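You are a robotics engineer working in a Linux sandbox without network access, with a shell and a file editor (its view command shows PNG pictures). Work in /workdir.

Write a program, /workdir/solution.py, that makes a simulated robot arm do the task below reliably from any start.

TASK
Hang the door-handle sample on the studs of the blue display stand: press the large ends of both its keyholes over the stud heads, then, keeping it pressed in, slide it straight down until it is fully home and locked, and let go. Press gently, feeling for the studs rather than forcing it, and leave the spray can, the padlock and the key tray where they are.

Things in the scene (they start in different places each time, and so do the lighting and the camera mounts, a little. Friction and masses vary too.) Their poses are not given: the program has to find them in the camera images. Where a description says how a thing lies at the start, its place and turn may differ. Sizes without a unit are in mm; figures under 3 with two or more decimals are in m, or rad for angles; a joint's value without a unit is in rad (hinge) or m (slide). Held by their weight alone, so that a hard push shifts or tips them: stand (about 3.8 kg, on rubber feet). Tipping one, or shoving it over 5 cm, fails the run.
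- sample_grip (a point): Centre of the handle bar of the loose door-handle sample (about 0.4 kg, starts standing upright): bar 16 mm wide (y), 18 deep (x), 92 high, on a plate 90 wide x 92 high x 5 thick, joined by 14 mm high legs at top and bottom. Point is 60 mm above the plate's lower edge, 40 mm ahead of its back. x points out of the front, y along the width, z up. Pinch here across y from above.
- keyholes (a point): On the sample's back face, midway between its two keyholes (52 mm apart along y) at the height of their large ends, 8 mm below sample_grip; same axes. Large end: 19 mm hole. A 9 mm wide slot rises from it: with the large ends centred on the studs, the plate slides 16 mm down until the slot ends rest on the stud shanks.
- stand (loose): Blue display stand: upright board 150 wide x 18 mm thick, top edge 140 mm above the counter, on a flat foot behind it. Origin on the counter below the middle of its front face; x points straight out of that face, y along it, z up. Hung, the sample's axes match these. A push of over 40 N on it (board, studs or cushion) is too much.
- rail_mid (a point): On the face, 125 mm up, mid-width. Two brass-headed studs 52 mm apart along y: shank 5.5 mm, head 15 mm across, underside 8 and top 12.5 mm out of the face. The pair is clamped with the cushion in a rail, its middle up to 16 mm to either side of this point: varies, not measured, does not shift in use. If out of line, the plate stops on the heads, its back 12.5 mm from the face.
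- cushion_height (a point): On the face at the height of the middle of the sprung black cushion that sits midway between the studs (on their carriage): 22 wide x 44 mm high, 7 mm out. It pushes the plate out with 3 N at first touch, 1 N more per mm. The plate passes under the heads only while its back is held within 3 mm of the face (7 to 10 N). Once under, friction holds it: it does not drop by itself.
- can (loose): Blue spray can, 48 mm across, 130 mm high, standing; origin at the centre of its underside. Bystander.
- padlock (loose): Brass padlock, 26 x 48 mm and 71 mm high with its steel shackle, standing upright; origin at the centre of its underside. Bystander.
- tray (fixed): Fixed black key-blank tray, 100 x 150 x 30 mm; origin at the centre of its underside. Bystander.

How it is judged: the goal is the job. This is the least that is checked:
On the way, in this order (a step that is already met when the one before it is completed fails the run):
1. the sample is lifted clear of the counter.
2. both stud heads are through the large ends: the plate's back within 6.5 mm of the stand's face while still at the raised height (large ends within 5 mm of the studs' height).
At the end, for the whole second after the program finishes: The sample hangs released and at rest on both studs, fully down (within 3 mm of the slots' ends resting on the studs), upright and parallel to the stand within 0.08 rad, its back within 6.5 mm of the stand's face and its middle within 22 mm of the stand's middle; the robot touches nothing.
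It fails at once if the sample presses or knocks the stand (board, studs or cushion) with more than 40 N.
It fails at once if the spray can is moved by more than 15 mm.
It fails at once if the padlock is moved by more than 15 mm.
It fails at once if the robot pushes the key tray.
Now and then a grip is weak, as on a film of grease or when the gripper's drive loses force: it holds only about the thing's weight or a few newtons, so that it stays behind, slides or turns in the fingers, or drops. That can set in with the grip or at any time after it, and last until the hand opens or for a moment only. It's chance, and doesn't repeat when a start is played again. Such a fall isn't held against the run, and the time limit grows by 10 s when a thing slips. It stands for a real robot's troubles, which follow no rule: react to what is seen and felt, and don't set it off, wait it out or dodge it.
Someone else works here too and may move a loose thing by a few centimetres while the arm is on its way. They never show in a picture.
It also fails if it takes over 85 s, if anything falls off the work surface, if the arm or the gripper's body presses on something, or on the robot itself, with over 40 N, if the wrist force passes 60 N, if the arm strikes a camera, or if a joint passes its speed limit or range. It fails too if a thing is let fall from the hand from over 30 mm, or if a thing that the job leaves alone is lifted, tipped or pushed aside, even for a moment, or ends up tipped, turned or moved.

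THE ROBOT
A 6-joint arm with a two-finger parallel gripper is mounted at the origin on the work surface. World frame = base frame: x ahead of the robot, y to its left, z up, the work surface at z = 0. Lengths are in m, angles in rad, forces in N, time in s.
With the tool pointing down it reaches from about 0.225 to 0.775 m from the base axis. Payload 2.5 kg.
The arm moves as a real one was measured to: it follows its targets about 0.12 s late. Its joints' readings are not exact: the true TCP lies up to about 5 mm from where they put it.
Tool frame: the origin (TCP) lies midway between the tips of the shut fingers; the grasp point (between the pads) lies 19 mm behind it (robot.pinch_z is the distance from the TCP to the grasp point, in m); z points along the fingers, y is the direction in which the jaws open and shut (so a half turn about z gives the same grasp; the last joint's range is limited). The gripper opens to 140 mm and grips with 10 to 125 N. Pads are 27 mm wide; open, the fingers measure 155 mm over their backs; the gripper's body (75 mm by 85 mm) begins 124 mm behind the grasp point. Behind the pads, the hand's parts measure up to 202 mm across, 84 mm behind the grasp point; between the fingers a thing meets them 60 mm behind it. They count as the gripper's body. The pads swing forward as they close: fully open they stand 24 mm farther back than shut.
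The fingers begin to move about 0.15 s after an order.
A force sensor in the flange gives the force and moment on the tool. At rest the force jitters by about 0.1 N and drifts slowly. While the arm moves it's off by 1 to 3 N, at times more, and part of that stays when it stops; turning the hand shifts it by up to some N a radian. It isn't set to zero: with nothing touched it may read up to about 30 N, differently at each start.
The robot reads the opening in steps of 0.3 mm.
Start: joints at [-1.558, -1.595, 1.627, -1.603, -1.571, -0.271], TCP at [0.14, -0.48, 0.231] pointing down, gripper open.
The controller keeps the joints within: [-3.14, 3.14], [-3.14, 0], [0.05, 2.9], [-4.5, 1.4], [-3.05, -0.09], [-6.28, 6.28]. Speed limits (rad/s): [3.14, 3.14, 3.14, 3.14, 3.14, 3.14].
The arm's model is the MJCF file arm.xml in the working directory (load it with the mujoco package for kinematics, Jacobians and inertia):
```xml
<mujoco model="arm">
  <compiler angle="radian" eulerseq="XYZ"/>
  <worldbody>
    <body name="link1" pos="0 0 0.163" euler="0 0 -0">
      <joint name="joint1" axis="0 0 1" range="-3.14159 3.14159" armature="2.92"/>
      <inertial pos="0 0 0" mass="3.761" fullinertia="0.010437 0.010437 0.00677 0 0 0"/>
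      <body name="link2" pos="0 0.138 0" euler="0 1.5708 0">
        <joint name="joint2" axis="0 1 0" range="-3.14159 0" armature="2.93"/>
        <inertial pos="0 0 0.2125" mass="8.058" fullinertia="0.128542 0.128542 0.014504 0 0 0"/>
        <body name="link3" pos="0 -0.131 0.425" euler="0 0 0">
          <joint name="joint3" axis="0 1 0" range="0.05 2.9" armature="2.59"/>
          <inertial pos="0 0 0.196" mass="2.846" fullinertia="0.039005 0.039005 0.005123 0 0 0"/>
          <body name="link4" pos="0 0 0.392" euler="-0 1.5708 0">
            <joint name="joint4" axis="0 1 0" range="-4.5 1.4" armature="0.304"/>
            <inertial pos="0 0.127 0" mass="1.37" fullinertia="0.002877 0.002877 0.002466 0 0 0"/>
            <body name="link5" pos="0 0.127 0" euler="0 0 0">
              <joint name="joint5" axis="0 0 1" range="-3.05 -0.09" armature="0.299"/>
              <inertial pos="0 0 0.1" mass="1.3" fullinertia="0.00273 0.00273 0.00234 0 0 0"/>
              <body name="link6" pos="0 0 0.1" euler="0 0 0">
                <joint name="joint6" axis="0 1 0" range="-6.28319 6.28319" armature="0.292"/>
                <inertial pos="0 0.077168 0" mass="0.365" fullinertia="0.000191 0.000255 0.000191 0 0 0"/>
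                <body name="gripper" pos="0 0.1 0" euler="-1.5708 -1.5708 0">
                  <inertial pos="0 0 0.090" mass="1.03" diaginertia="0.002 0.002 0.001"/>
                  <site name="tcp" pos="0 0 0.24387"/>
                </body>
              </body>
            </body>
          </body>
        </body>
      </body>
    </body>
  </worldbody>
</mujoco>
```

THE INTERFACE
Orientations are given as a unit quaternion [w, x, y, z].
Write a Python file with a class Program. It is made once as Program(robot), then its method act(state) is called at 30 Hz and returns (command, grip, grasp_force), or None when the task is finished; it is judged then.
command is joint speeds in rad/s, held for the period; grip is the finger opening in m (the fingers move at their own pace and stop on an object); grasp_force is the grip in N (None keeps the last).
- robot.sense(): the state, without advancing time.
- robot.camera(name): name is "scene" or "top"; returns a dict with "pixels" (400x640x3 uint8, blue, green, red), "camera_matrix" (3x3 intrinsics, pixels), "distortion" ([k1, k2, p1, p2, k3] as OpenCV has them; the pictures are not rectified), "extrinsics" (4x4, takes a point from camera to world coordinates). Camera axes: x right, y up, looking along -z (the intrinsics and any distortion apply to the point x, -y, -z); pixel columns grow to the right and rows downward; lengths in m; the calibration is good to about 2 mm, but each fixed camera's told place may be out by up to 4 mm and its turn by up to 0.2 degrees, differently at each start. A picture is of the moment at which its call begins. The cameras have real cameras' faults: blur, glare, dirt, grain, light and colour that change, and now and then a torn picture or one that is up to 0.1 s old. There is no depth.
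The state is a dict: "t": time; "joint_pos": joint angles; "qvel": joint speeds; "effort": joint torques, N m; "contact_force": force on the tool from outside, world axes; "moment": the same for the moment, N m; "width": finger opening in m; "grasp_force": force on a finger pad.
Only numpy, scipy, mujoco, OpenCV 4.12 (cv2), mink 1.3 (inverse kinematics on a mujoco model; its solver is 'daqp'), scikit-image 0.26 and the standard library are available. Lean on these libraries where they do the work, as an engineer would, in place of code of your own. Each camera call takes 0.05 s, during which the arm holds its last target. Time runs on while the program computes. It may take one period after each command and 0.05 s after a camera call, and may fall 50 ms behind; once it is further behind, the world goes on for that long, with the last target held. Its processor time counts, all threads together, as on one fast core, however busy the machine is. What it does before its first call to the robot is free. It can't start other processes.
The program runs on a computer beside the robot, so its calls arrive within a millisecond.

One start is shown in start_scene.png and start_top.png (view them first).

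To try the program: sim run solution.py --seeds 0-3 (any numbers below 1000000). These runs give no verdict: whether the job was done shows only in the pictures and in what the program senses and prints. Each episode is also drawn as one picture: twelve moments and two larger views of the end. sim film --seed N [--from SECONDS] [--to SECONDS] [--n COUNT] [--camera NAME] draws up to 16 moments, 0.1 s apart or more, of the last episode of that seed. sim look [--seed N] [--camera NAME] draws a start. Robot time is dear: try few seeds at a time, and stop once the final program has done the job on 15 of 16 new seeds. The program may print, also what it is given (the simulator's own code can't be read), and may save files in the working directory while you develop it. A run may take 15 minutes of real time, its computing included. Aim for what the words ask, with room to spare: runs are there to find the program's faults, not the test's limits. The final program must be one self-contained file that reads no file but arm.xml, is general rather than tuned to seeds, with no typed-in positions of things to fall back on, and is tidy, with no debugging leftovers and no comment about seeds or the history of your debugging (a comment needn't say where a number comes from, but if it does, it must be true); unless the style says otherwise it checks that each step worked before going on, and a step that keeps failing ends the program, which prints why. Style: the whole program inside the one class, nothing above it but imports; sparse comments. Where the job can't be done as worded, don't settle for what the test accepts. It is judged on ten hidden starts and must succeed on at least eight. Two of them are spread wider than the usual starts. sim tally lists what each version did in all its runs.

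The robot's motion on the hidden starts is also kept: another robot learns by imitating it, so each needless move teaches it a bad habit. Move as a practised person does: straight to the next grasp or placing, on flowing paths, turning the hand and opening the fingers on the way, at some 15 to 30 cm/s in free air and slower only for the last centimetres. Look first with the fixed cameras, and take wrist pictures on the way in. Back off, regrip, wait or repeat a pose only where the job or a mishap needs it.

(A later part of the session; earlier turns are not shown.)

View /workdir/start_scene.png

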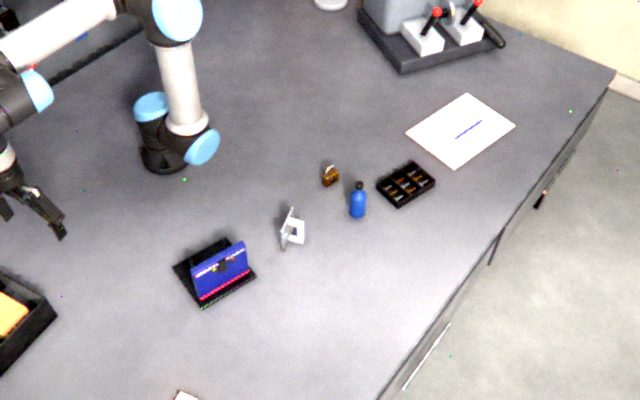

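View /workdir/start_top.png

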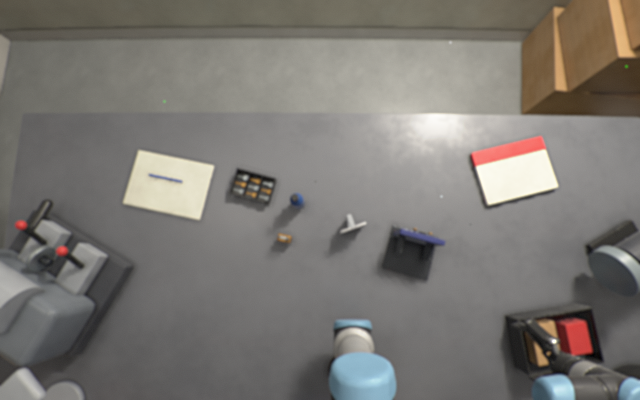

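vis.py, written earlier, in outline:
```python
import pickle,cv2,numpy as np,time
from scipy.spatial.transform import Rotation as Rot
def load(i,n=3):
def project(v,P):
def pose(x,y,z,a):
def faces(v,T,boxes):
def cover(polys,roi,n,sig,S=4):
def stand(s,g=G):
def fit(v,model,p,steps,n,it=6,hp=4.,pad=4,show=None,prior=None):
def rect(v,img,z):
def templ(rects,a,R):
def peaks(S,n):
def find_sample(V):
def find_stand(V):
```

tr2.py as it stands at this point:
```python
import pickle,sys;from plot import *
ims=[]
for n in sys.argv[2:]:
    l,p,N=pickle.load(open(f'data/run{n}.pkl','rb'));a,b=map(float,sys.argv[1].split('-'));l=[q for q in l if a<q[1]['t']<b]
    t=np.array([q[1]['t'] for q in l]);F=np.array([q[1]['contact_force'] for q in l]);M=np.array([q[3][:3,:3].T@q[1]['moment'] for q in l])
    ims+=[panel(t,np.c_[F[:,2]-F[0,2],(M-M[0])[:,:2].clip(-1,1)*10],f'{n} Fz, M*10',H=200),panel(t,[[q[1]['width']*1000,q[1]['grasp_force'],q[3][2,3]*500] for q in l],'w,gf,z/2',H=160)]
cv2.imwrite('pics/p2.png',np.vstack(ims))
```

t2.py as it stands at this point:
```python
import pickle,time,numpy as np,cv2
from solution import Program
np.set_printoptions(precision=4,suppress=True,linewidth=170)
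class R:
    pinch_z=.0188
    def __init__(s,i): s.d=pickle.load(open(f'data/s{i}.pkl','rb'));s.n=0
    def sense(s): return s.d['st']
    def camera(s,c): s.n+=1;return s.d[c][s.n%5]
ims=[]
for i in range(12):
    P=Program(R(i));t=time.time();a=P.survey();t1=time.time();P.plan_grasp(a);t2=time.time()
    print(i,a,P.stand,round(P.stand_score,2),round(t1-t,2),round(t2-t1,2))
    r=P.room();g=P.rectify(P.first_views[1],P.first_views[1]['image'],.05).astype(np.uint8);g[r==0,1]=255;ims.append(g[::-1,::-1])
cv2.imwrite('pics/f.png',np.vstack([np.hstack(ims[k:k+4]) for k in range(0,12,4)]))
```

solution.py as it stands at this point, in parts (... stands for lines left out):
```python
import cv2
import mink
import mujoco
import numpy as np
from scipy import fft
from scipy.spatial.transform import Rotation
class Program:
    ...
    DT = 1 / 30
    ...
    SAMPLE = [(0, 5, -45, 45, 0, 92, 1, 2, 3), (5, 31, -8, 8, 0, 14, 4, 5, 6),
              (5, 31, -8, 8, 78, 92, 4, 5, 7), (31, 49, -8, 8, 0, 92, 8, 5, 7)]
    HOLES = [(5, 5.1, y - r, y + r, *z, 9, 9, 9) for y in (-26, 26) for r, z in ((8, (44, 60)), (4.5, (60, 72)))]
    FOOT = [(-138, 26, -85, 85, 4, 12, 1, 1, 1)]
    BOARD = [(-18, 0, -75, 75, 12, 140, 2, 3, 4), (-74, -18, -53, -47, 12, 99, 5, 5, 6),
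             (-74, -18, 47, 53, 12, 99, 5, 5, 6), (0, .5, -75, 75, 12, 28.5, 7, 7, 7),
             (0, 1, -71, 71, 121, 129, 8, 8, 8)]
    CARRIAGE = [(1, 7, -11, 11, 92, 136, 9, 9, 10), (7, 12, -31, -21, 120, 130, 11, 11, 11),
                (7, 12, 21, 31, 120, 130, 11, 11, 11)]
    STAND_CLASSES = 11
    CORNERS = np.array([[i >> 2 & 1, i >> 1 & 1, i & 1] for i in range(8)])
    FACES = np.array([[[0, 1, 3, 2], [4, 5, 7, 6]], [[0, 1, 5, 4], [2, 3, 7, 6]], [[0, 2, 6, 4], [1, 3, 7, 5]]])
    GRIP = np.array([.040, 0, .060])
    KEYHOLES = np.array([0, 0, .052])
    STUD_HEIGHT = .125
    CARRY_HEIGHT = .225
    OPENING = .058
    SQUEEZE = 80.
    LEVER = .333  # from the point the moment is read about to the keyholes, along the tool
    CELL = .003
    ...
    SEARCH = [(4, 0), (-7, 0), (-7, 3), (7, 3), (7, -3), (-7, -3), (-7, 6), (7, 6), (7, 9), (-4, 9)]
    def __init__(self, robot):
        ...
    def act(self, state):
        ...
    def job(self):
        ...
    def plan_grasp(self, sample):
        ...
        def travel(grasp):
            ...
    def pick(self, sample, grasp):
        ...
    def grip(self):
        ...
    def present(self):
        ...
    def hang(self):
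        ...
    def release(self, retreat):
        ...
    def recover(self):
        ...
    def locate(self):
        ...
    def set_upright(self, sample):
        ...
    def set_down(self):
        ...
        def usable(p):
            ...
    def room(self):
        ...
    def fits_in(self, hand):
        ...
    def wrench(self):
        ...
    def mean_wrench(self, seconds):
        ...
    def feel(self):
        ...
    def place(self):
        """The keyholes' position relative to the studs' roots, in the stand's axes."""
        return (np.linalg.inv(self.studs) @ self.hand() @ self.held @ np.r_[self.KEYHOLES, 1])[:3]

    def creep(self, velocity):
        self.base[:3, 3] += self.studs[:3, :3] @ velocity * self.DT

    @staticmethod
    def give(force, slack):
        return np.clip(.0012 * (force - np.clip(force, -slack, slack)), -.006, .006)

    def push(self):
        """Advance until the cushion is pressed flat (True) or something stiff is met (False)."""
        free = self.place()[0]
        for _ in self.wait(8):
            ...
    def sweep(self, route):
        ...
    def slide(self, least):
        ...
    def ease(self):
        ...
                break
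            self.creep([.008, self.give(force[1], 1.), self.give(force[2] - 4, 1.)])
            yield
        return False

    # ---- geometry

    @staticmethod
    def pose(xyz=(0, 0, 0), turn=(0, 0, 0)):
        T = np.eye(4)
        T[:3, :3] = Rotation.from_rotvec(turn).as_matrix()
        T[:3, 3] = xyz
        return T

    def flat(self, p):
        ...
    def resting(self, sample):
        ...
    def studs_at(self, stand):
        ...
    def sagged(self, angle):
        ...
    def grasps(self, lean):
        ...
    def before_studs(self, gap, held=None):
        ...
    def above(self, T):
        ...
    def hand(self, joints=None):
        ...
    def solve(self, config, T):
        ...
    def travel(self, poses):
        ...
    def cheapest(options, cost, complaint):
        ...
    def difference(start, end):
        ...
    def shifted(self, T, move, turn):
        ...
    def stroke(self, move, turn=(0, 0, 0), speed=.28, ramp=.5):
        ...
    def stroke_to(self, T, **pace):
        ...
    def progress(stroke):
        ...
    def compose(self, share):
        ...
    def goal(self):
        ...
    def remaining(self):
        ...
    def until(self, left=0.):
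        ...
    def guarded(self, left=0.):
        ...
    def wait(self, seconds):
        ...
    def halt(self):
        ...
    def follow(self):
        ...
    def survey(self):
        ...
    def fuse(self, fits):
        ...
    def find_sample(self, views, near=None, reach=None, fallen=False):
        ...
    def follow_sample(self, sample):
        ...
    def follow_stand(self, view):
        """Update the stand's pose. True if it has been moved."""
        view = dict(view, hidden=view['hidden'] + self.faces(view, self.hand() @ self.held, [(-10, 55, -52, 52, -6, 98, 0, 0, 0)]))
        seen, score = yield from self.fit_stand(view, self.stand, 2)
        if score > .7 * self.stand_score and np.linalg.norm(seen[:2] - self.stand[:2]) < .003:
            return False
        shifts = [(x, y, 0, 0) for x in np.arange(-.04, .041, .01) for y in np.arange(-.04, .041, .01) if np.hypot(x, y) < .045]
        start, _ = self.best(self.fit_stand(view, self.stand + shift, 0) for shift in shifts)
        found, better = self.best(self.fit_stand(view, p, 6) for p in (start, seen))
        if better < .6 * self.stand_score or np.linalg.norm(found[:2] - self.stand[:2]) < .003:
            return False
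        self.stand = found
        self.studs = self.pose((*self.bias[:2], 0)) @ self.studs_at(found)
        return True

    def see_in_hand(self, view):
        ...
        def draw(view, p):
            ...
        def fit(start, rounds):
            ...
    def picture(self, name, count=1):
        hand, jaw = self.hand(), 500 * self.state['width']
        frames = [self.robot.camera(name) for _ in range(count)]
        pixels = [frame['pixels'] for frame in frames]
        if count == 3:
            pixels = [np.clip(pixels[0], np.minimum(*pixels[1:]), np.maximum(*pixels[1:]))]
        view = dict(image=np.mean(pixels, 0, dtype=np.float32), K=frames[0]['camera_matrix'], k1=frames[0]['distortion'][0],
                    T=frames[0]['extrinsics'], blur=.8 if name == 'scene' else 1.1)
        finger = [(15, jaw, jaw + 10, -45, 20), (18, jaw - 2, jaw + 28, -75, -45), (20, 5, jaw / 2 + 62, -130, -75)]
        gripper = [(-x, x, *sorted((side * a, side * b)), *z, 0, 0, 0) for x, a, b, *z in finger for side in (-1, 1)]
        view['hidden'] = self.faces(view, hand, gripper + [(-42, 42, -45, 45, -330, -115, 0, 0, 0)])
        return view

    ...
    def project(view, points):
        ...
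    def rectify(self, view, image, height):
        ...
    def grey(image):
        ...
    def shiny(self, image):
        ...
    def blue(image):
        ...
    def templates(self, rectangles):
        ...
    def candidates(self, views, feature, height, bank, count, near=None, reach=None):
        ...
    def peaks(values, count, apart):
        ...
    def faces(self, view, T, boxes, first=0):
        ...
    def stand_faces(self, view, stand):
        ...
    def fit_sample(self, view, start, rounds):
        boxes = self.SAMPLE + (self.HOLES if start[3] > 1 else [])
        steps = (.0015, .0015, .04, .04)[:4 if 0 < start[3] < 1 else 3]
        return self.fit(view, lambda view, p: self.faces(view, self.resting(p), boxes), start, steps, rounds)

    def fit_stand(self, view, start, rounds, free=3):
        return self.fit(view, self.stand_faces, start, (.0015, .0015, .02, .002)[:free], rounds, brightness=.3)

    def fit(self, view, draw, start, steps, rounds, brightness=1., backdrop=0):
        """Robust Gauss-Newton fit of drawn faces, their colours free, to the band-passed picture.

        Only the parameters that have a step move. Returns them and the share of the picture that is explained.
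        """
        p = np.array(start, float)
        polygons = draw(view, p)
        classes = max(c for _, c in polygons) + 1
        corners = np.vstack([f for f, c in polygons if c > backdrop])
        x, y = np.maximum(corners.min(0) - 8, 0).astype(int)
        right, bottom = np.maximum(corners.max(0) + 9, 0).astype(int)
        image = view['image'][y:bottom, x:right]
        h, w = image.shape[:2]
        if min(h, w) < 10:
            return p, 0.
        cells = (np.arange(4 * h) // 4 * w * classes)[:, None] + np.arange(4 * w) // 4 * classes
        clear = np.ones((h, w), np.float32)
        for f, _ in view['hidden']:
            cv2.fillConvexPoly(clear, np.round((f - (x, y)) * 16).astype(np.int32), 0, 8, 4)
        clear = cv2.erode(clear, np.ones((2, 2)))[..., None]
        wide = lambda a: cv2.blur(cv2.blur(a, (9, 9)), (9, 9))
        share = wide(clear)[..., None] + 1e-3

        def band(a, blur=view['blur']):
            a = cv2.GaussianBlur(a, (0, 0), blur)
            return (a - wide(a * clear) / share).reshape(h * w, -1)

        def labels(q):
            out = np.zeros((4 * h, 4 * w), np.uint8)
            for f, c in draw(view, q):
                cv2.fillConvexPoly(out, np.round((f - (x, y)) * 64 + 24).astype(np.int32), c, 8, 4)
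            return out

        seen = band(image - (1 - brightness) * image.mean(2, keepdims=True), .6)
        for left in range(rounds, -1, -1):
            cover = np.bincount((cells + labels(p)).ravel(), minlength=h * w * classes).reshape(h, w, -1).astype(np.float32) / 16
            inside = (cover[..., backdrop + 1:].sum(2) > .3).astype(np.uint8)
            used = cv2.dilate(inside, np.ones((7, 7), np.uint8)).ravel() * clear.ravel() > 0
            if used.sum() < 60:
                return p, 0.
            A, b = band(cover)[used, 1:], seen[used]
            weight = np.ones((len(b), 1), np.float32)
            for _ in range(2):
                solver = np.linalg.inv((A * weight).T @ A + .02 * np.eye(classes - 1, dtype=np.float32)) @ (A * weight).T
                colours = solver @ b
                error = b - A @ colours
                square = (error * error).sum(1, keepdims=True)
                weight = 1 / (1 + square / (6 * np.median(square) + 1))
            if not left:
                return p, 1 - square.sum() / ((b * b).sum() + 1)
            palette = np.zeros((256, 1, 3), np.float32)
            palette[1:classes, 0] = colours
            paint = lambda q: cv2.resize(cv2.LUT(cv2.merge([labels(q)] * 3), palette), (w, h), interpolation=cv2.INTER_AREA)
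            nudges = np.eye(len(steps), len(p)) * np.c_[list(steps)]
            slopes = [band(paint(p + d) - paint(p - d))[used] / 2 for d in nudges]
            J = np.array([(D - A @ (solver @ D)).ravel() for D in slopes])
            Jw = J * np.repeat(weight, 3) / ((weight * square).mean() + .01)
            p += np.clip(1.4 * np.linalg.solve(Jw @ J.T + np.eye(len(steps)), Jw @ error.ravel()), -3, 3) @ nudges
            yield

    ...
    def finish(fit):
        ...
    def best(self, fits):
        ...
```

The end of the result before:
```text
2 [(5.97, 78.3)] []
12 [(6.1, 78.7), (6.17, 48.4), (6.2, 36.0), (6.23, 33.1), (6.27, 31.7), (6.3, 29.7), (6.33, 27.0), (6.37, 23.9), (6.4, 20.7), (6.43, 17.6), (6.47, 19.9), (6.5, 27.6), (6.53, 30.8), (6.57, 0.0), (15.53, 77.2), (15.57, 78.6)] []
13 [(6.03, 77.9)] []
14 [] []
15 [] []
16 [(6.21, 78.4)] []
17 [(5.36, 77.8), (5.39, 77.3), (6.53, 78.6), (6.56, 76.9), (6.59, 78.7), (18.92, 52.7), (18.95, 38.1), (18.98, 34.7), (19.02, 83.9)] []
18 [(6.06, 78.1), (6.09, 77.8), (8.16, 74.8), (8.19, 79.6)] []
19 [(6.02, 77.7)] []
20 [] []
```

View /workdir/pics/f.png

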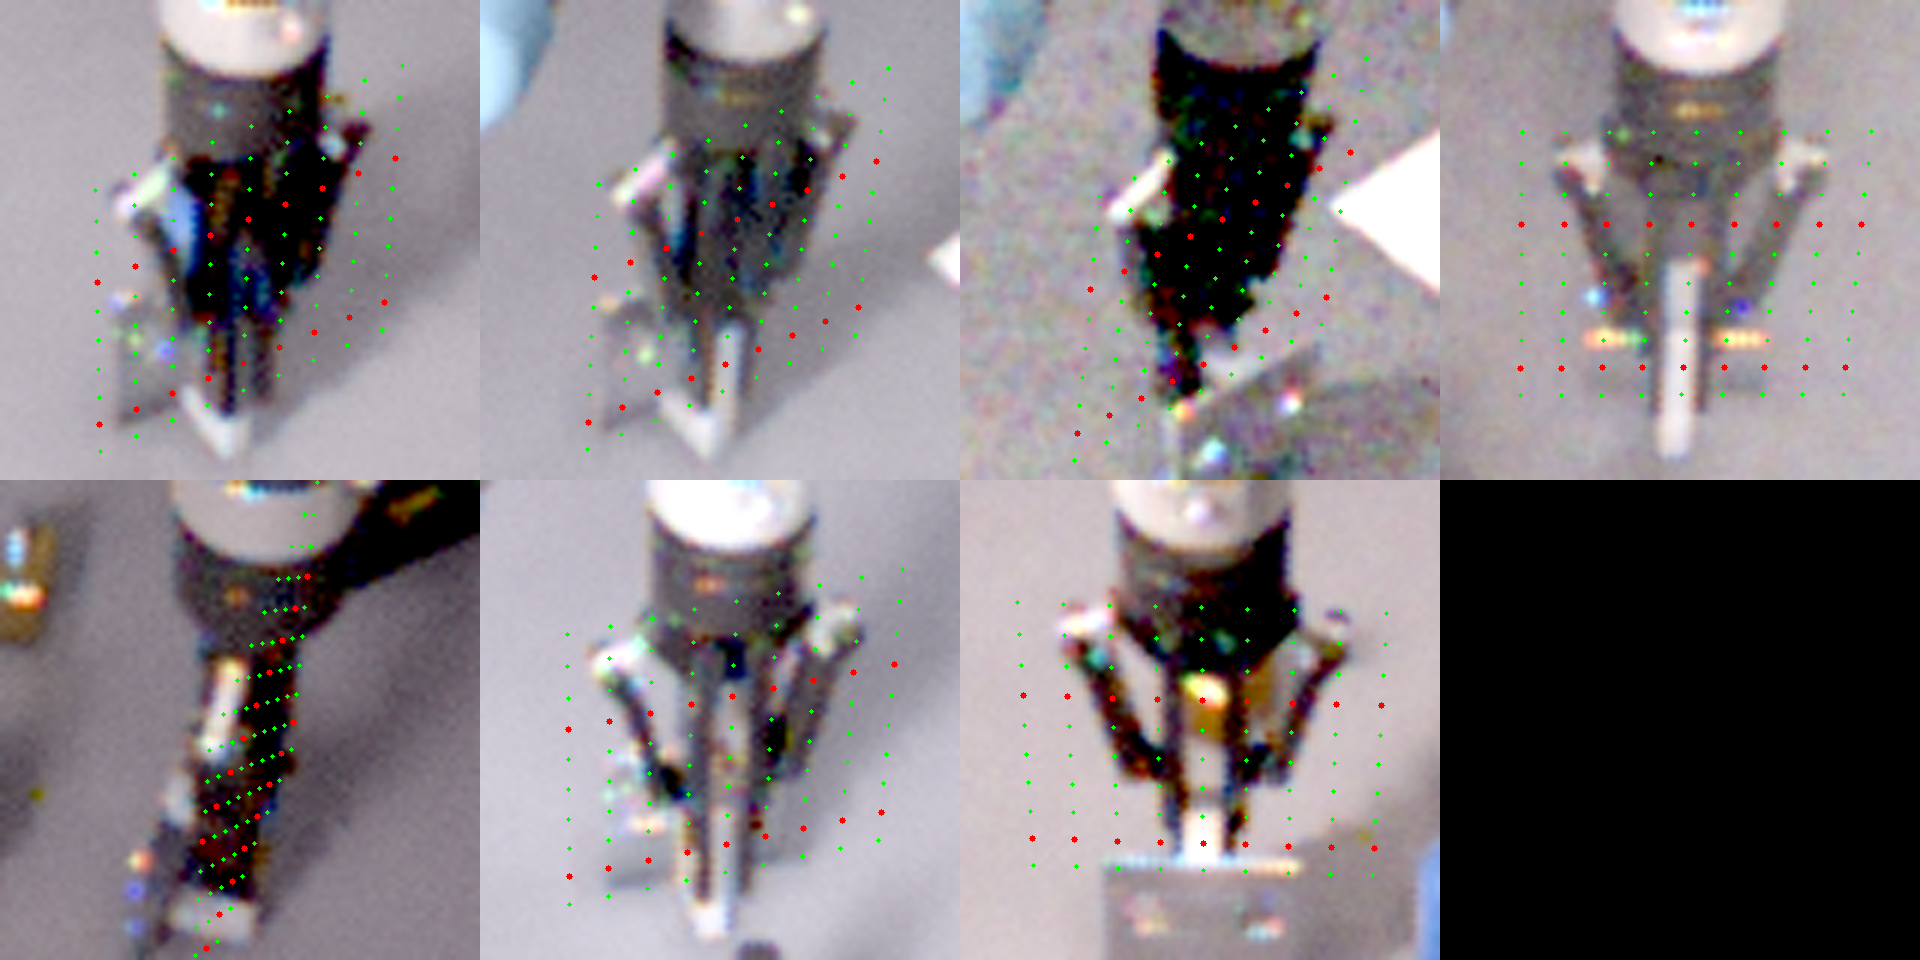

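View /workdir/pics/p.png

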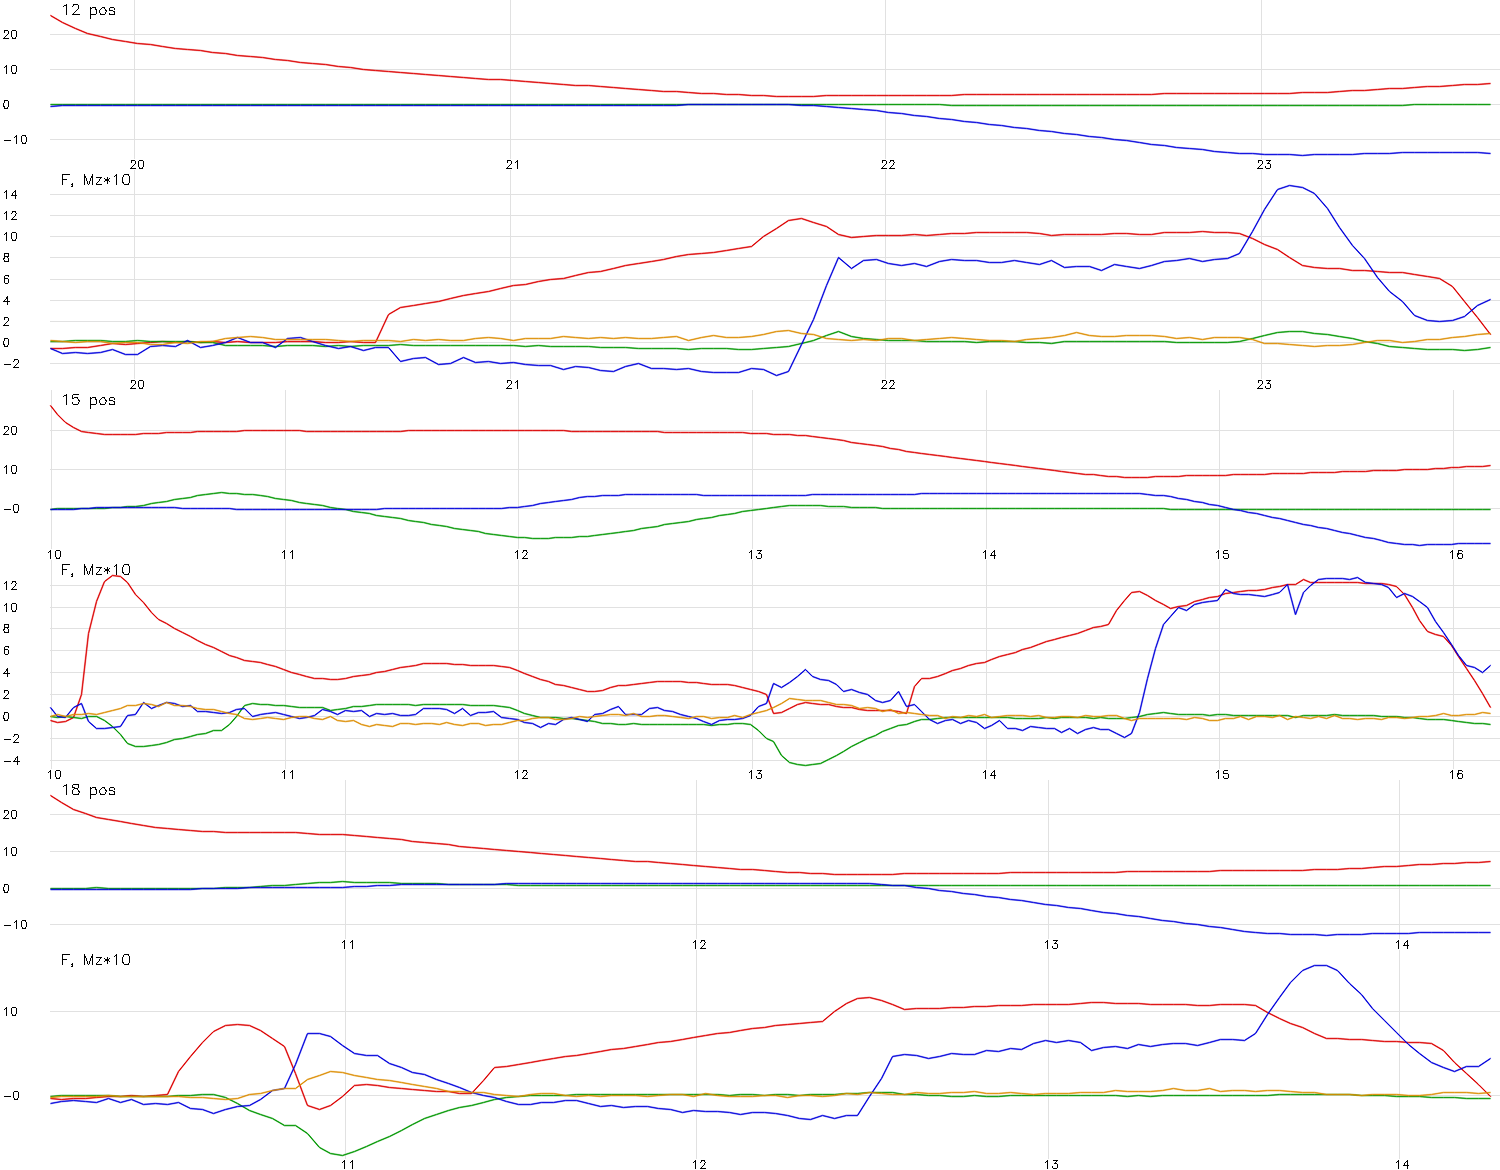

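```bash
cd /workdir; python3 - <<'E'
s=open('solution.py').read()
a=s.index("        finger = [(15, jaw");b=s.index("    @staticmethod\n    def project")
s=s[:a]+'''        view['hidden'] = self.gripper_outline(view, hand, jaw)
        return view

    def gripper_outline(self, view, hand, jaw):
        """Convex patches of the picture that the gripper covers. Its parts are a half depth and a y-z profile, in mm."""
        parts = [(14, [(jaw, 19), (jaw + 9, 19), (jaw + 11, -45), (jaw, -45)]),
                 (18, [(jaw, -48), (jaw + 10, -48), (20, -160), (6, -160)]),
                 (9, [(jaw, -43), (jaw + 26, -45), (jaw / 2 + 60, -135), (jaw / 2 + 60, -152), (30, -160)]),
                 (38, [(0, -135), (40, -135), (40, -330), (0, -330)])]
        solids = [np.array([(x, side * y, z) for x in (-depth, depth) for y, z in profile]) / 1000
                  for depth, profile in parts for side in (-1, 1)]
        return [cv2.convexHull(self.project(view, s @ hand[:3, :3].T + hand[:3, 3]).astype(np.float32))[:, 0] for s in solids]

'''+s[b:]
s=s.replace("for f, _ in view['hidden']:","for f in view['hidden']:")
s=s.replace("""        view = dict(view, hidden=view['hidden'] + self.faces(view, self.hand() @ self.held, [(-10, 55, -52, 52, -6, 98, 0, 0, 0)]))
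""","""        load = self.faces(view, self.hand() @ self.held, [(-10, 55, -52, 52, -6, 98, 0, 0, 0)])
        view = dict(view, hidden=view['hidden'] + [f for f, _ in load])
""")
s=s.replace("brightness=1., backdrop=0):","brightness=1., window=None):")
s=s.replace("np.vstack([f for f, c in polygons if c > backdrop])","np.vstack([f for f, _ in polygons]) if window is None else window")
s=s.replace("inside = (cover[..., backdrop + 1:].sum(2) > .3).astype(np.uint8)","inside = ((cover[..., 0] < .7) | (window is not None)).astype(np.uint8)")
s=s.replace("        clear = cv2.erode(clear, np.ones((2, 2)))[..., None]\n","        clear = clear[..., None]\n")
open('solution.py','w').write(s)
E
cat > a7.py <<'E'
import pickle,cv2,numpy as np,sys,time
from solution import Program
from vis import sheet
np.set_printoptions(precision=2,suppress=True,linewidth=170)
P=Program.__new__(Program)
D=[]
for n in(3,4,5,6,7,8,9):
    l,p,N=pickle.load(open(f'data/run{n}.pkl','rb'))
    q=[q for q in p if q[0]=='scene' and q[1]=='pre'][0];v=q[3];v['image']=v['image'].astype(np.float32)
    st=N['stand'][0];B=N['B'];off=(B[:3,3]-P.studs_at(st)[:3,3])@B[:3,:3]
    D.append((n,v,q[4],N['held'],st,(N['sample'][1]-N['sample'][0])/2,-(off[:2]+N['final'][:2]-[.003,0]),0))
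for n,th,fin in[(12,.05,(2.5,0)),(15,.14,(8,-.3)),(17,np.nan,(0,0)),(18,.09,(3.8,.7)),(13,0,(-1.1,0)),(14,0,(2.8,0)),(16,0,(-.4,0)),(19,0,(.2,0)),(20,0,(1.6,0)),(2,0,(-.6,0))]:
    l,p,N=pickle.load(open(f'data/run{n}.pkl','rb'))
    for v,H,held,st,bias,o in N['inhand']: D.append((n,v,H,held,st,bias,o[0]-np.array(fin)/1000,th))
pickle.dump(D,open('data/ih.pkl','wb'))
E
python3 a7.py; cat > a8.py <<'E'
import pickle,cv2,numpy as np,sys,time
from solution import Program
from vis import sheet
np.set_printoptions(precision=2,suppress=True,linewidth=170)
P=Program.__new__(Program);ims=[]
for n,v,H,held,st,bias,tr,th in pickle.load(open('data/ih.pkl','rb')):
    nom=H@held;behind=P.stand_faces(v,st)
    v['hidden']=P.gripper_outline(v,P.pose((*-bias[:2],0))@H,7.5)
    T=lambda p:nom@P.pose((p[0],p[1],0))@P.sagged(p[2])
    draw=lambda v,p:behind+P.faces(v,T(p),P.SAMPLE,11)
    s0=np.r_[-bias[:2]@nom[:2,:2],0]
    win=np.vstack([f for s in(0,.6) for f,_ in P.faces(v,T(s0+(0,0,s)),P.SAMPLE)])
    t=time.time()
    f=lambda p,r:P.finish(P.fit(v,draw,p,(.002,.002,.04),r,window=win))
    c=sorted([f(s0+(x,0,s),0) for x in(-.008,-.003,.003,.008) for s in(0,.12,.25,.45,.7,1)],key=lambda r:-r[1])
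    t1=time.time()-t
    r=[f(q[0],6) for q in c[:3]];b=max(r,key=lambda r:r[1])
    print(n,'truth',tr*1000,th,'|',*[(q[0]*[1000,1000,1]).round(2).tolist()+[round(float(q[1]),2)] for q in r],round(t1,2),round(time.time()-t,2))
    c=P.project(v,H[:3,3]).astype(int);x,y=c[0]-45,c[1]-45
    z=cv2.resize((255*(v['image'][y:y+75,x:x+75]/255)**.6).astype(np.uint8),None,fx=6,fy=6,interpolation=cv2.INTER_CUBIC)
    for f,_ in P.faces(v,T(b[0]),P.SAMPLE[:1]): cv2.polylines(z,[((f-(x,y)+.5)*6).astype(np.int32)],True,(0,255,255))
    for f in v['hidden']: cv2.polylines(z,[((f-(x,y)+.5)*6).astype(np.int32)],True,(0,200,0))
    cv2.putText(z,str(n),(5,25),0,1,(0,255,0),2);ims.append(z)
sheet(ims,'pics/f.png',5,380)
E
OMP_NUM_THREADS=1 python3 a8.py
```

View /workdir/pics/f.png

```text
3 truth [-3.26 -1.94] 0 | [-3.37, -1.94, -0.01, 0.75] [-3.44, -1.91, -0.01, 0.75] [-3.48, -1.86, -0.01, 0.75] 0.12 0.34
4 truth [-7.33 -1.63] 0 | [-6.82, -4.55, -0.0, 0.66] [-6.72, -4.58, -0.0, 0.66] [-12.02, -3.71, 0.06, 0.64] 0.12 0.33
5 truth [-4.84 -6.45] 0 | [-2.49, -7.39, 0.4, 0.44] [-5.51, -7.06, -0.0, 0.51] [-2.24, -7.42, 0.23, 0.44] 0.13 0.35
6 truth [-2.83  1.45] 0 | [-2.76, 0.14, -0.0, 0.76] [-2.96, 0.12, 0.0, 0.76] [-2.9, 0.11, 0.0, 0.76] 0.12 0.33
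7 truth [-2.92  1.97] 0 | [-1.98, 1.08, -0.02, 0.73] [-2.03, 1.1, -0.01, 0.73] [-1.99, 1.12, -0.02, 0.73] 0.12 0.33
8 truth [-5.05 -3.65] 0 | [-6.58, -5.89, -0.01, 0.72] [-6.55, -5.82, -0.01, 0.72] [-6.55, -5.85, -0.0, 0.72] 0.14 0.36
9 truth [-6.05  3.25] 0 | [-5.86, 3.47, -0.01, 0.64] [-11.6, 3.37, 0.06, 0.59] [-11.61, 3.55, 0.06, 0.59] 0.13 0.35
12 truth [ 6.5  -2.78] 0.05 | [5.24, -2.5, 0.05, 0.78] [5.67, -2.59, 0.04, 0.78] [4.02, -2.33, 0.07, 0.77] 0.12 0.34
15 truth [ 2.   -0.25] 0.14 | [2.71, -0.12, 0.37, 0.6] [3.41, 0.22, 0.1, 0.58] [2.99, 0.22, 0.11, 0.58] 0.11 0.33
17 truth [-2.67 -2.92] nan | [3.97, -4.48, 0.11, 0.67] [-3.41, -4.38, 0.21, 0.62] [3.6, -4.09, 0.09, 0.66] 0.12 0.34
17 truth [-1.74 -2.48] nan | [6.56, -4.18, 0.08, 0.69] [6.48, -4.06, 0.08, 0.69] [6.59, -4.2, 0.08, 0.69] 0.13 0.36
17 truth [ 2.27 -1.96] nan | [4.62, -3.96, -0.03, 0.67] [-2.7, -3.76, 0.08, 0.63] [5.04, -3.7, -0.0, 0.67] 0.14 0.36
18 truth [ 3.53 -0.13] 0.09 | [5.16, 0.68, 0.04, 0.75] [4.28, 0.73, 0.05, 0.74] [5.27, 0.79, 0.04, 0.75] 0.12 0.33
13 truth [-1.68 -0.66] 0 | [-0.63, -1.82, -0.02, 0.68] [-2.64, -0.85, 0.0, 0.66] [-0.59, -1.84, -0.02, 0.68] 0.12 0.34
14 truth [-8.93  3.  ] 0 | [-6.35, 3.37, -0.01, 0.71] [-2.96, 0.17, 0.21, 0.62] [-3.21, -0.68, 0.17, 0.61] 0.13 0.36
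16 truth [5.58 0.44] 0 | [-1.19, 0.83, 0.09, 0.53] [-1.61, 0.81, 0.1, 0.53] [5.46, -0.2, -0.0, 0.57] 0.13 0.34
19 truth [-5.25 -2.48] 0 | [-4.83, -2.38, -0.01, 0.7] [-8.73, -1.47, 0.04, 0.68] [-7.98, -1.59, 0.03, 0.68] 0.12 0.33
20 truth [-6.08 -4.72] 0 | [-3.47, -4.92, -0.02, 0.66] [-3.4, -4.93, -0.02, 0.66] [-3.35, -4.93, -0.02, 0.66] 0.13 0.36
2 truth [-7.88  3.13] 0 | [-20.5, 3.81, 0.16, 0.68] [-20.93, 3.82, 0.16, 0.68] [-20.42, 3.76, 0.16, 0.68] 0.13 0.36
```

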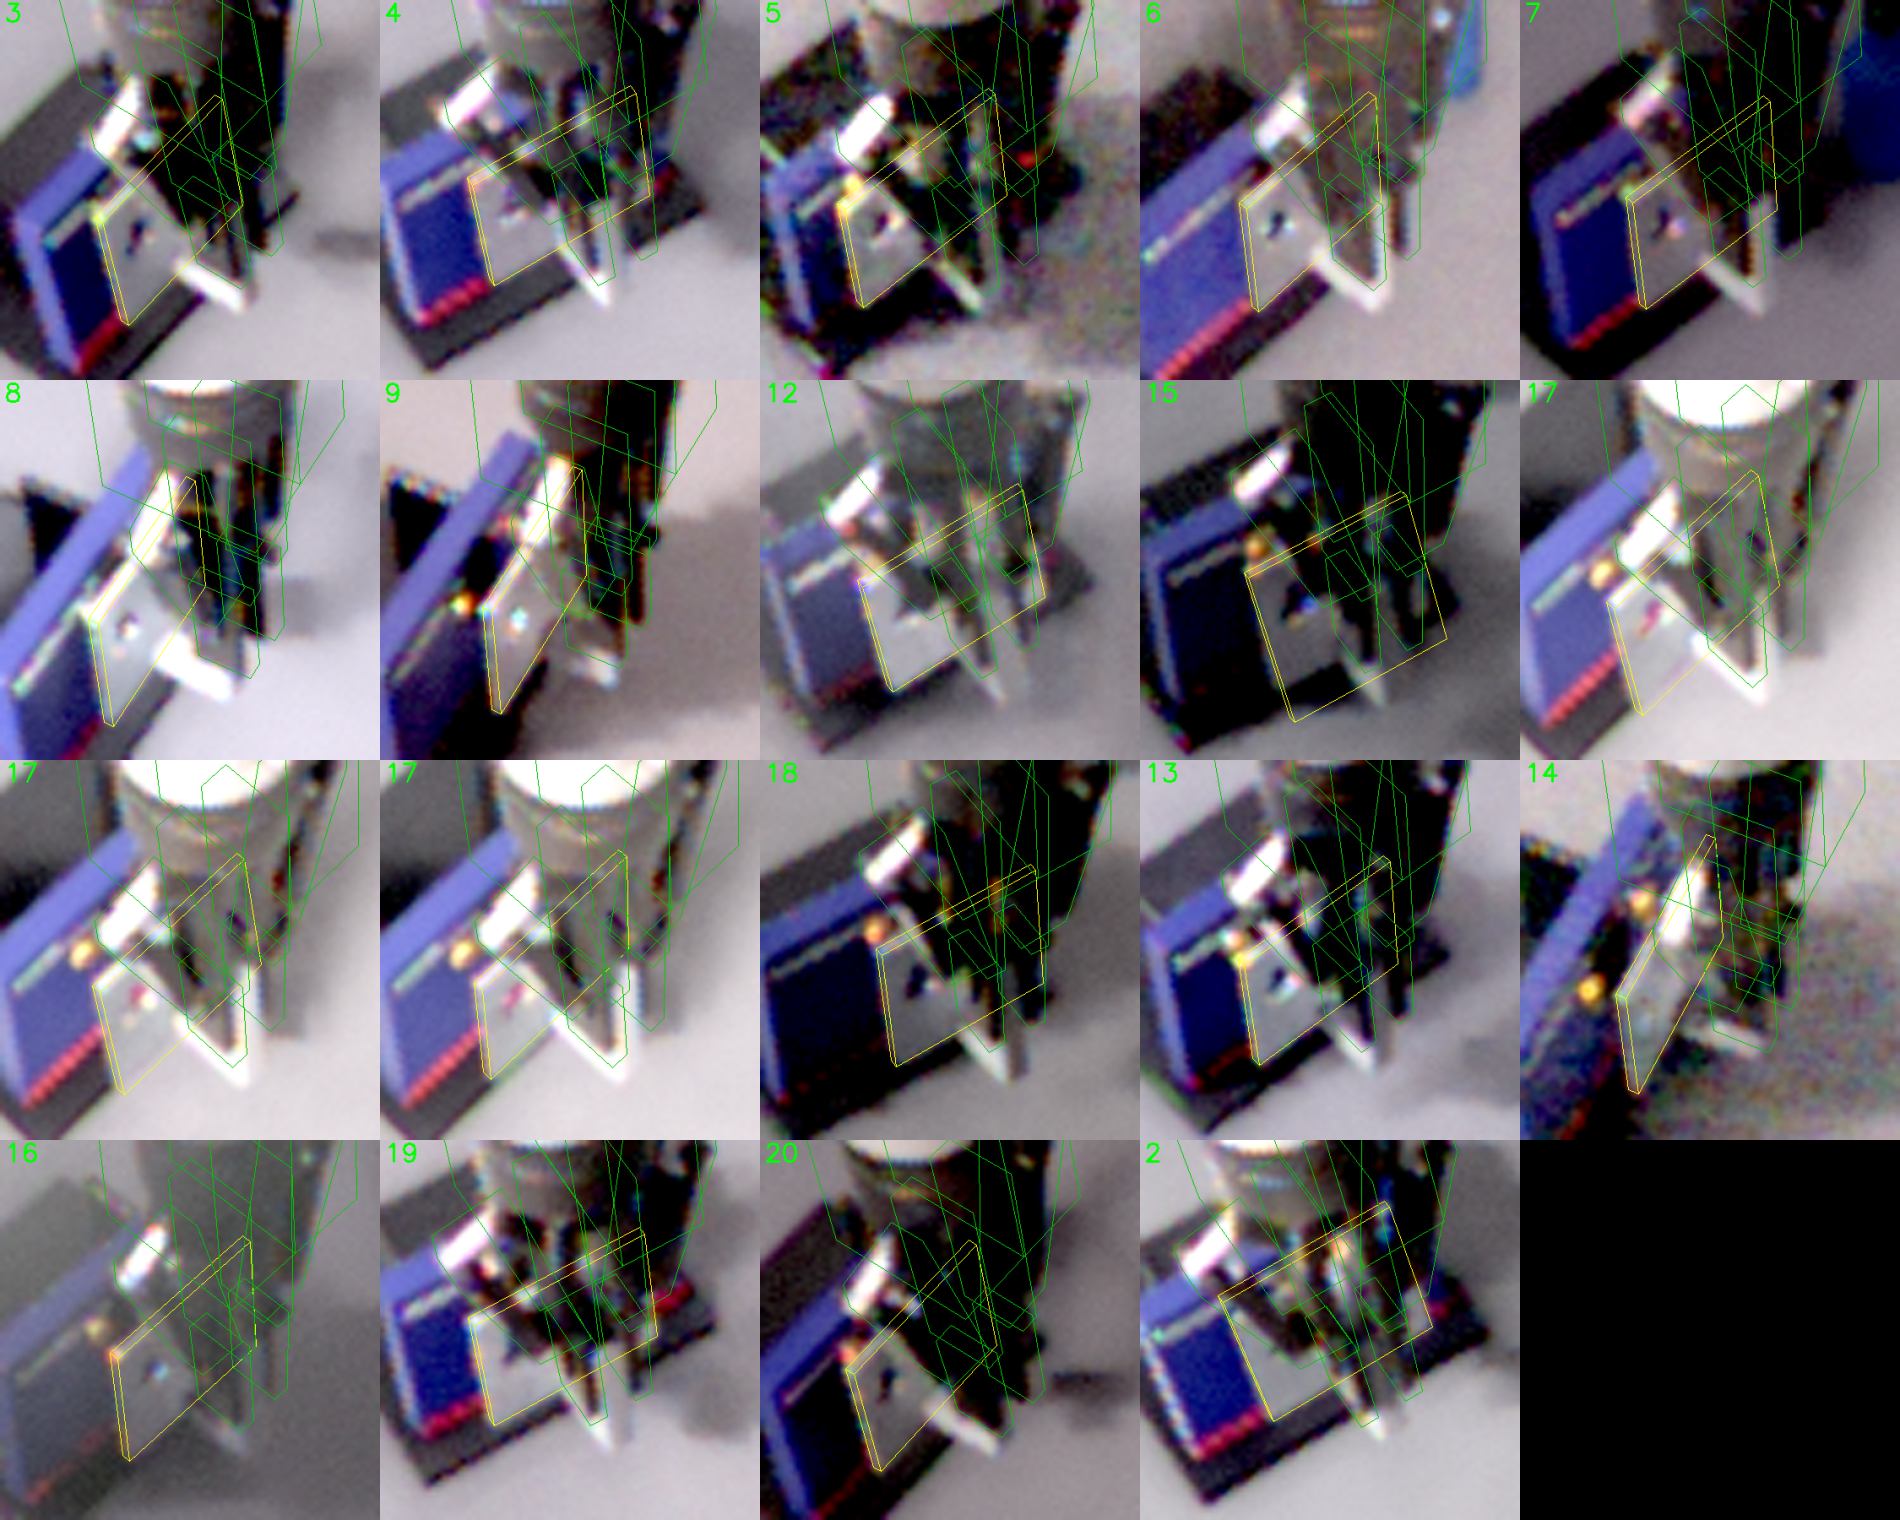

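```bash
cd /workdir; cat > a9.py <<'E'
import pickle,cv2,numpy as np,sys,time
src=open('solution.py').read()
if sys.argv[2]=='r': src=src.replace("return p, 1 - square.sum() / ((b * b).sum() + 1)","return p, 1 - np.sqrt(square).sum() / (np.linalg.norm(b,axis=1).sum() + 1)")
exec(src)
np.set_printoptions(precision=1,suppress=True,linewidth=170)
P=Program.__new__(Program);ims=[]
M=P.SAMPLE+(P.HOLES if sys.argv[1]=='h' else [])
for n,v,H,held,st,bias,tr,th in pickle.load(open('data/ih.pkl','rb')):
    nom=H@held;behind=P.stand_faces(v,st)
    v['hidden']=P.gripper_outline(v,P.pose((*-bias[:2],0))@H,7.5)
    T=lambda p:nom@P.pose((p[0],p[1],0))@P.sagged(p[2])
    draw=lambda v,p:behind+P.faces(v,T(p),M,11)
    s0=np.r_[-bias[:2]@nom[:2,:2],0]
    win=np.vstack([f for s in(0,.6) for f,_ in P.faces(v,T(s0+(0,0,s)),P.SAMPLE)])
    f=lambda p,r:P.finish(P.fit(v,draw,p,(.002,.002,.04),r,window=win))
    st_=[max([f(s0+(x,0,s),0) for x in(-.009,-.0045,0,.0045)],key=lambda r:r[1]) for s in(0,.12,.25,.45,.7)]
    r=sorted([f(q[0],5) for q in st_],key=lambda r:-r[1])
    print(n,tr*1000,th,s0[:2]*1000,'|',*['(%.0f %.0f %.2f: %.3f)'%(*(q[0]*[1000,1000,1]),q[1]) for q in r])
E
export OMP_NUM_THREADS=1; python3 a9.py h s > o1 & python3 a9.py h r > o2 & python3 a9.py n r > o3; wait; tail -n 30 o1 o2 o3
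```

```text
==> o1 <==
3 [-3.3 -1.9] 0 [1.  0.2] | (-4 -2 -0.00: 0.763) (-4 -2 -0.00: 0.763) (-3 -3 0.06: 0.729) (-2 -3 0.30: 0.512) (-7 1 0.78: 0.384)
4 [-7.3 -1.6] 0 [-3.7 -0.8] | (-12 -4 0.06: 0.658) (-13 -3 0.07: 0.657) (-10 -4 0.05: 0.653) (-5 -4 0.09: 0.565) (-7 -4 0.47: 0.383)
5 [-4.8 -6.4] 0 [-0.2 -2.4] | (-5 -7 -0.01: 0.520) (-3 -7 0.12: 0.466) (-3 -7 0.22: 0.459) (-2 -7 0.40: 0.455) (-3 -6 0.42: 0.451)
6 [-2.8  1.5] 0 [1.6 1.6] | (-3 0 0.00: 0.783) (-8 1 0.08: 0.757) (-3 1 0.04: 0.731) (-2 3 0.29: 0.455) (-4 4 0.55: 0.364)
7 [-2.9  2. ] 0 [-1.6  3. ] | (-2 1 -0.02: 0.731) (-5 1 0.03: 0.705) (-6 2 0.04: 0.695) (-2 3 0.43: 0.404) (-3 3 0.46: 0.392)
8 [-5.  -3.6] 0 [ 4.1 -1.9] | (-7 -6 -0.01: 0.725) (-7 -6 -0.01: 0.723) (-6 -5 0.01: 0.720) (-4 -6 0.26: 0.473) (-4 -1 0.60: 0.423)
9 [-6.   3.3] 0 [-3.3  1.5] | (-6 3 -0.01: 0.670) (-5 3 0.01: 0.669) (-3 4 0.15: 0.589) (-3 2 0.37: 0.519) (-9 1 0.54: 0.489)
12 [ 6.5 -2.8] 0.05 [ 3.7 -2.2] | (5 -2 0.05: 0.797) (2 -2 0.09: 0.793) (-0 -2 0.12: 0.793) (6 -3 0.12: 0.613) (6 -2 0.17: 0.542)
15 [ 2.  -0.3] 0.14 [1.6 0.5] | (2 -0 0.39: 0.609) (2 0 0.42: 0.602) (-1 1 0.16: 0.599) (0 1 0.14: 0.596) (2 0 0.12: 0.595)
17 [-2.7 -2.9] nan [ 5. -3.] | (4 -5 0.11: 0.670) (-3 -4 0.20: 0.640) (5 -6 0.17: 0.630) (3 -4 0.05: 0.622) (3 -6 0.61: 0.508)
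17 [-1.7 -2.5] nan [ 5. -3.] | (6 -4 0.08: 0.698) (7 -4 0.07: 0.697) (-1 -4 0.18: 0.642) (9 -6 0.40: 0.567) (7 -5 0.54: 0.550)
17 [ 2.3 -2. ] nan [ 5. -3.] | (5 -4 -0.03: 0.681) (6 -4 0.04: 0.647) (-1 -4 0.14: 0.610) (6 -5 0.58: 0.539) (7 -5 0.50: 0.535)
18 [ 3.5 -0.1] 0.09 [3. 1.] | (5 1 0.04: 0.770) (5 1 0.04: 0.769) (3 1 0.08: 0.767) (-4 1 0.36: 0.670) (5 1 0.40: 0.528)
13 [-1.7 -0.7] 0 [-1.1 -1.6] | (-1 -2 -0.02: 0.684) (-7 0 0.06: 0.658) (1 -2 0.24: 0.557) (1 -2 0.29: 0.533) (1 -2 0.33: 0.495)
14 [-8.9  3. ] 0 [ 0.9 -0.4] | (-6 3 -0.01: 0.714) (-3 -0 0.20: 0.631) (-3 -1 0.16: 0.624) (-9 0 0.33: 0.594) (-8 0 0.49: 0.538)
16 [5.6 0.4] 0 [3.3 2.8] | (5 -0 0.00: 0.568) (-1 1 0.09: 0.557) (7 -1 0.29: 0.513) (7 -1 0.36: 0.508) (7 -1 0.38: 0.495)
19 [-5.2 -2.5] 0 [-6.8 -1. ] | (-5 -2 -0.00: 0.748) (-5 -2 -0.00: 0.748) (-6 -2 0.00: 0.739) (-10 -1 0.14: 0.599) (-5 -3 0.49: 0.398)
20 [-6.1 -4.7] 0 [ 3.2 -0.3] | (-4 -5 -0.02: 0.671) (-4 -5 -0.02: 0.671) (-2 -5 0.07: 0.571) (-2 -6 0.28: 0.415) (-10 2 0.77: 0.313)
2 [-7.9  3.1] 0 [-3.3  1.2] | (-19 4 0.14: 0.679) (-20 4 0.16: 0.677) (-18 5 0.18: 0.625) (1 2 0.19: 0.454) (-8 2 0.61: 0.415)

==> o2 <==
3 [-3.3 -1.9] 0 [1.  0.2] | (-4 -2 -0.00: 0.510) (-4 -2 -0.00: 0.510) (-4 -2 0.02: 0.505) (-2 -3 0.30: 0.357) (-7 1 0.78: 0.303)
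4 [-7.3 -1.6] 0 [-3.7 -0.8] | (-12 -4 0.06: 0.475) (-13 -3 0.07: 0.474) (-10 -4 0.05: 0.471) (-5 -4 0.09: 0.399) (-7 -4 0.47: 0.278)
5 [-4.8 -6.4] 0 [-0.2 -2.4] | (-5 -7 -0.01: 0.324) (-5 -7 -0.00: 0.324) (-2 -7 0.40: 0.261) (-3 -6 0.42: 0.258) (-3 -7 0.22: 0.257)
6 [-2.8  1.5] 0 [1.6 1.6] | (-3 0 0.00: 0.538) (-8 1 0.08: 0.515) (-9 1 0.09: 0.513) (-2 3 0.29: 0.339) (-4 4 0.55: 0.309)
7 [-2.9  2. ] 0 [-1.6  3. ] | (-2 1 -0.02: 0.509) (-5 1 0.03: 0.488) (-6 2 0.04: 0.482) (-2 3 0.43: 0.320) (-3 3 0.46: 0.318)
8 [-5.  -3.6] 0 [ 4.1 -1.9] | (-7 -6 -0.01: 0.490) (-7 -6 -0.01: 0.489) (-6 -5 0.01: 0.486) (-4 -6 0.26: 0.320) (-4 -1 0.60: 0.287)
9 [-6.   3.3] 0 [-3.3  1.5] | (-6 3 -0.01: 0.410) (-5 3 0.01: 0.398) (-3 4 0.15: 0.330) (-3 2 0.37: 0.312) (-9 1 0.54: 0.294)
12 [ 6.5 -2.8] 0.05 [ 3.7 -2.2] | (-0 -2 0.12: 0.519) (2 -2 0.09: 0.518) (5 -2 0.05: 0.517) (-1 -2 0.16: 0.468) (6 -2 0.51: 0.286)
15 [ 2.  -0.3] 0.14 [1.6 0.5] | (2 0 0.12: 0.387) (0 1 0.14: 0.385) (-1 1 0.16: 0.385) (2 -0 0.39: 0.354) (2 0 0.42: 0.350)
17 [-2.7 -2.9] nan [ 5. -3.] | (4 -5 0.11: 0.447) (4 -4 0.10: 0.437) (-3 -4 0.21: 0.431) (-3 -4 0.20: 0.429) (3 -6 0.61: 0.349)
17 [-1.7 -2.5] nan [ 5. -3.] | (6 -4 0.08: 0.470) (7 -4 0.07: 0.465) (-1 -4 0.17: 0.432) (-2 -4 0.19: 0.432) (7 -5 0.54: 0.370)
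17 [ 2.3 -2. ] nan [ 5. -3.] | (5 -4 -0.03: 0.454) (6 -4 0.04: 0.430) (-1 -3 0.16: 0.413) (-1 -4 0.14: 0.410) (-5 -5 0.79: 0.349)
18 [ 3.5 -0.1] 0.09 [3. 1.] | (5 1 0.04: 0.527) (5 1 0.04: 0.525) (2 1 0.08: 0.519) (-4 1 0.36: 0.430) (5 1 0.40: 0.358)
13 [-1.7 -0.7] 0 [-1.1 -1.6] | (-1 -2 -0.02: 0.447) (-7 0 0.06: 0.431) (1 -2 0.24: 0.333) (1 -2 0.29: 0.328) (1 -2 0.33: 0.318)
14 [-8.9  3. ] 0 [ 0.9 -0.4] | (-6 3 -0.01: 0.377) (-3 -0 0.20: 0.310) (-3 -1 0.16: 0.309) (-9 0 0.33: 0.284) (-2 -0 0.42: 0.261)
16 [5.6 0.4] 0 [3.3 2.8] | (5 -0 0.00: 0.357) (-1 1 0.09: 0.345) (-2 1 0.11: 0.343) (7 -1 0.36: 0.286) (-1 -0 0.51: 0.252)
19 [-5.2 -2.5] 0 [-6.8 -1. ] | (-5 -2 -0.00: 0.490) (-5 -2 -0.00: 0.487) (-6 -2 0.01: 0.486) (-10 -1 0.14: 0.395) (-5 -3 0.49: 0.282)
20 [-6.1 -4.7] 0 [ 3.2 -0.3] | (-4 -5 -0.02: 0.426) (-4 -5 -0.02: 0.426) (-2 -5 0.07: 0.346) (-2 -6 0.28: 0.274) (-10 2 0.77: 0.211)
2 [-7.9  3.1] 0 [-3.3  1.2] | (-19 4 0.14: 0.484) (-20 4 0.16: 0.481) (-18 3 0.15: 0.475) (-8 2 0.61: 0.291) (-5 2 0.53: 0.290)

==> o3 <==
3 [-3.3 -1.9] 0 [1.  0.2] | (-3 -2 -0.01: 0.495) (-3 -2 -0.00: 0.495) (-3 -3 0.09: 0.443) (-1 -4 0.29: 0.358) (-9 2 0.84: 0.305)
4 [-7.3 -1.6] 0 [-3.7 -0.8] | (-7 -5 -0.00: 0.485) (-9 -4 0.04: 0.473) (-12 -4 0.07: 0.472) (-5 -4 0.18: 0.343) (-6 -3 0.38: 0.306)
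5 [-4.8 -6.4] 0 [-0.2 -2.4] | (-5 -7 -0.01: 0.324) (-6 -7 -0.00: 0.322) (-3 -7 0.23: 0.251) (-3 -7 0.40: 0.247) (-4 -6 0.45: 0.241)
6 [-2.8  1.5] 0 [1.6 1.6] | (-3 0 -0.00: 0.529) (-9 1 0.09: 0.510) (-2 2 0.04: 0.485) (-1 3 0.28: 0.340) (-4 3 0.57: 0.307)
7 [-2.9  2. ] 0 [-1.6  3. ] | (-2 1 -0.01: 0.509) (-2 1 -0.02: 0.507) (-3 1 -0.01: 0.506) (-3 3 0.43: 0.318) (-3 3 0.48: 0.315)
8 [-5.  -3.6] 0 [ 4.1 -1.9] | (-7 -6 -0.01: 0.489) (-6 -6 -0.01: 0.489) (-7 -5 0.01: 0.485) (-4 -7 0.25: 0.323) (-4 -2 0.60: 0.285)
9 [-6.   3.3] 0 [-3.3  1.5] | (-6 3 -0.01: 0.398) (-6 3 -0.01: 0.397) (-2 2 0.38: 0.307) (-3 2 0.23: 0.304) (-8 1 0.55: 0.287)
12 [ 6.5 -2.8] 0.05 [ 3.7 -2.2] | (5 -2 0.05: 0.513) (6 -3 0.04: 0.512) (1 -2 0.10: 0.507) (-2 -2 0.24: 0.367) (6 -2 0.21: 0.326)
15 [ 2.  -0.3] 0.14 [1.6 0.5] | (3 0 0.11: 0.370) (3 0 0.10: 0.369) (1 0 0.14: 0.367) (3 -0 0.39: 0.352) (2 0 0.41: 0.349)
17 [-2.7 -2.9] nan [ 5. -3.] | (4 -5 0.11: 0.445) (4 -4 0.10: 0.441) (-3 -4 0.21: 0.420) (-3 -4 0.20: 0.418) (4 -6 0.54: 0.352)
17 [-1.7 -2.5] nan [ 5. -3.] | (7 -4 0.08: 0.467) (7 -4 0.07: 0.461) (-1 -4 0.19: 0.427) (-1 -4 0.18: 0.427) (7 -5 0.54: 0.366)
17 [ 2.3 -2. ] nan [ 5. -3.] | (5 -4 -0.03: 0.450) (6 -4 0.05: 0.426) (-2 -4 0.14: 0.399) (7 -6 0.23: 0.396) (-3 -4 0.69: 0.345)
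18 [ 3.5 -0.1] 0.09 [3. 1.] | (5 1 0.04: 0.499) (3 1 0.06: 0.496) (2 1 0.07: 0.493) (-5 1 0.38: 0.406) (5 2 0.40: 0.356)
13 [-1.7 -0.7] 0 [-1.1 -1.6] | (-1 -2 -0.02: 0.447) (-5 -0 0.02: 0.425) (1 -2 0.23: 0.333) (1 -1 0.28: 0.328) (1 -2 0.34: 0.320)
14 [-8.9  3. ] 0 [ 0.9 -0.4] | (-6 3 -0.01: 0.377) (-3 0 0.21: 0.301) (-3 -1 0.16: 0.300) (-9 1 0.34: 0.277) (-8 0 0.52: 0.251)
16 [5.6 0.4] 0 [3.3 2.8] | (5 -0 0.00: 0.356) (-1 1 0.09: 0.334) (-2 1 0.12: 0.331) (-1 -0 0.45: 0.254) (-2 -0 0.51: 0.251)
19 [-5.2 -2.5] 0 [-6.8 -1. ] | (-5 -2 -0.00: 0.461) (-10 -1 0.05: 0.456) (-9 -1 0.04: 0.455) (-10 -0 0.08: 0.438) (-6 -3 0.49: 0.282)
20 [-6.1 -4.7] 0 [ 3.2 -0.3] | (-3 -5 -0.02: 0.415) (-3 -5 -0.02: 0.415) (-2 -6 0.07: 0.336) (-2 -6 0.28: 0.275) (-10 1 0.76: 0.207)
2 [-7.9  3.1] 0 [-3.3  1.2] | (-19 4 0.15: 0.483) (-20 4 0.16: 0.481) (-18 4 0.14: 0.476) (-16 5 0.21: 0.388) (-11 2 0.63: 0.280)
```

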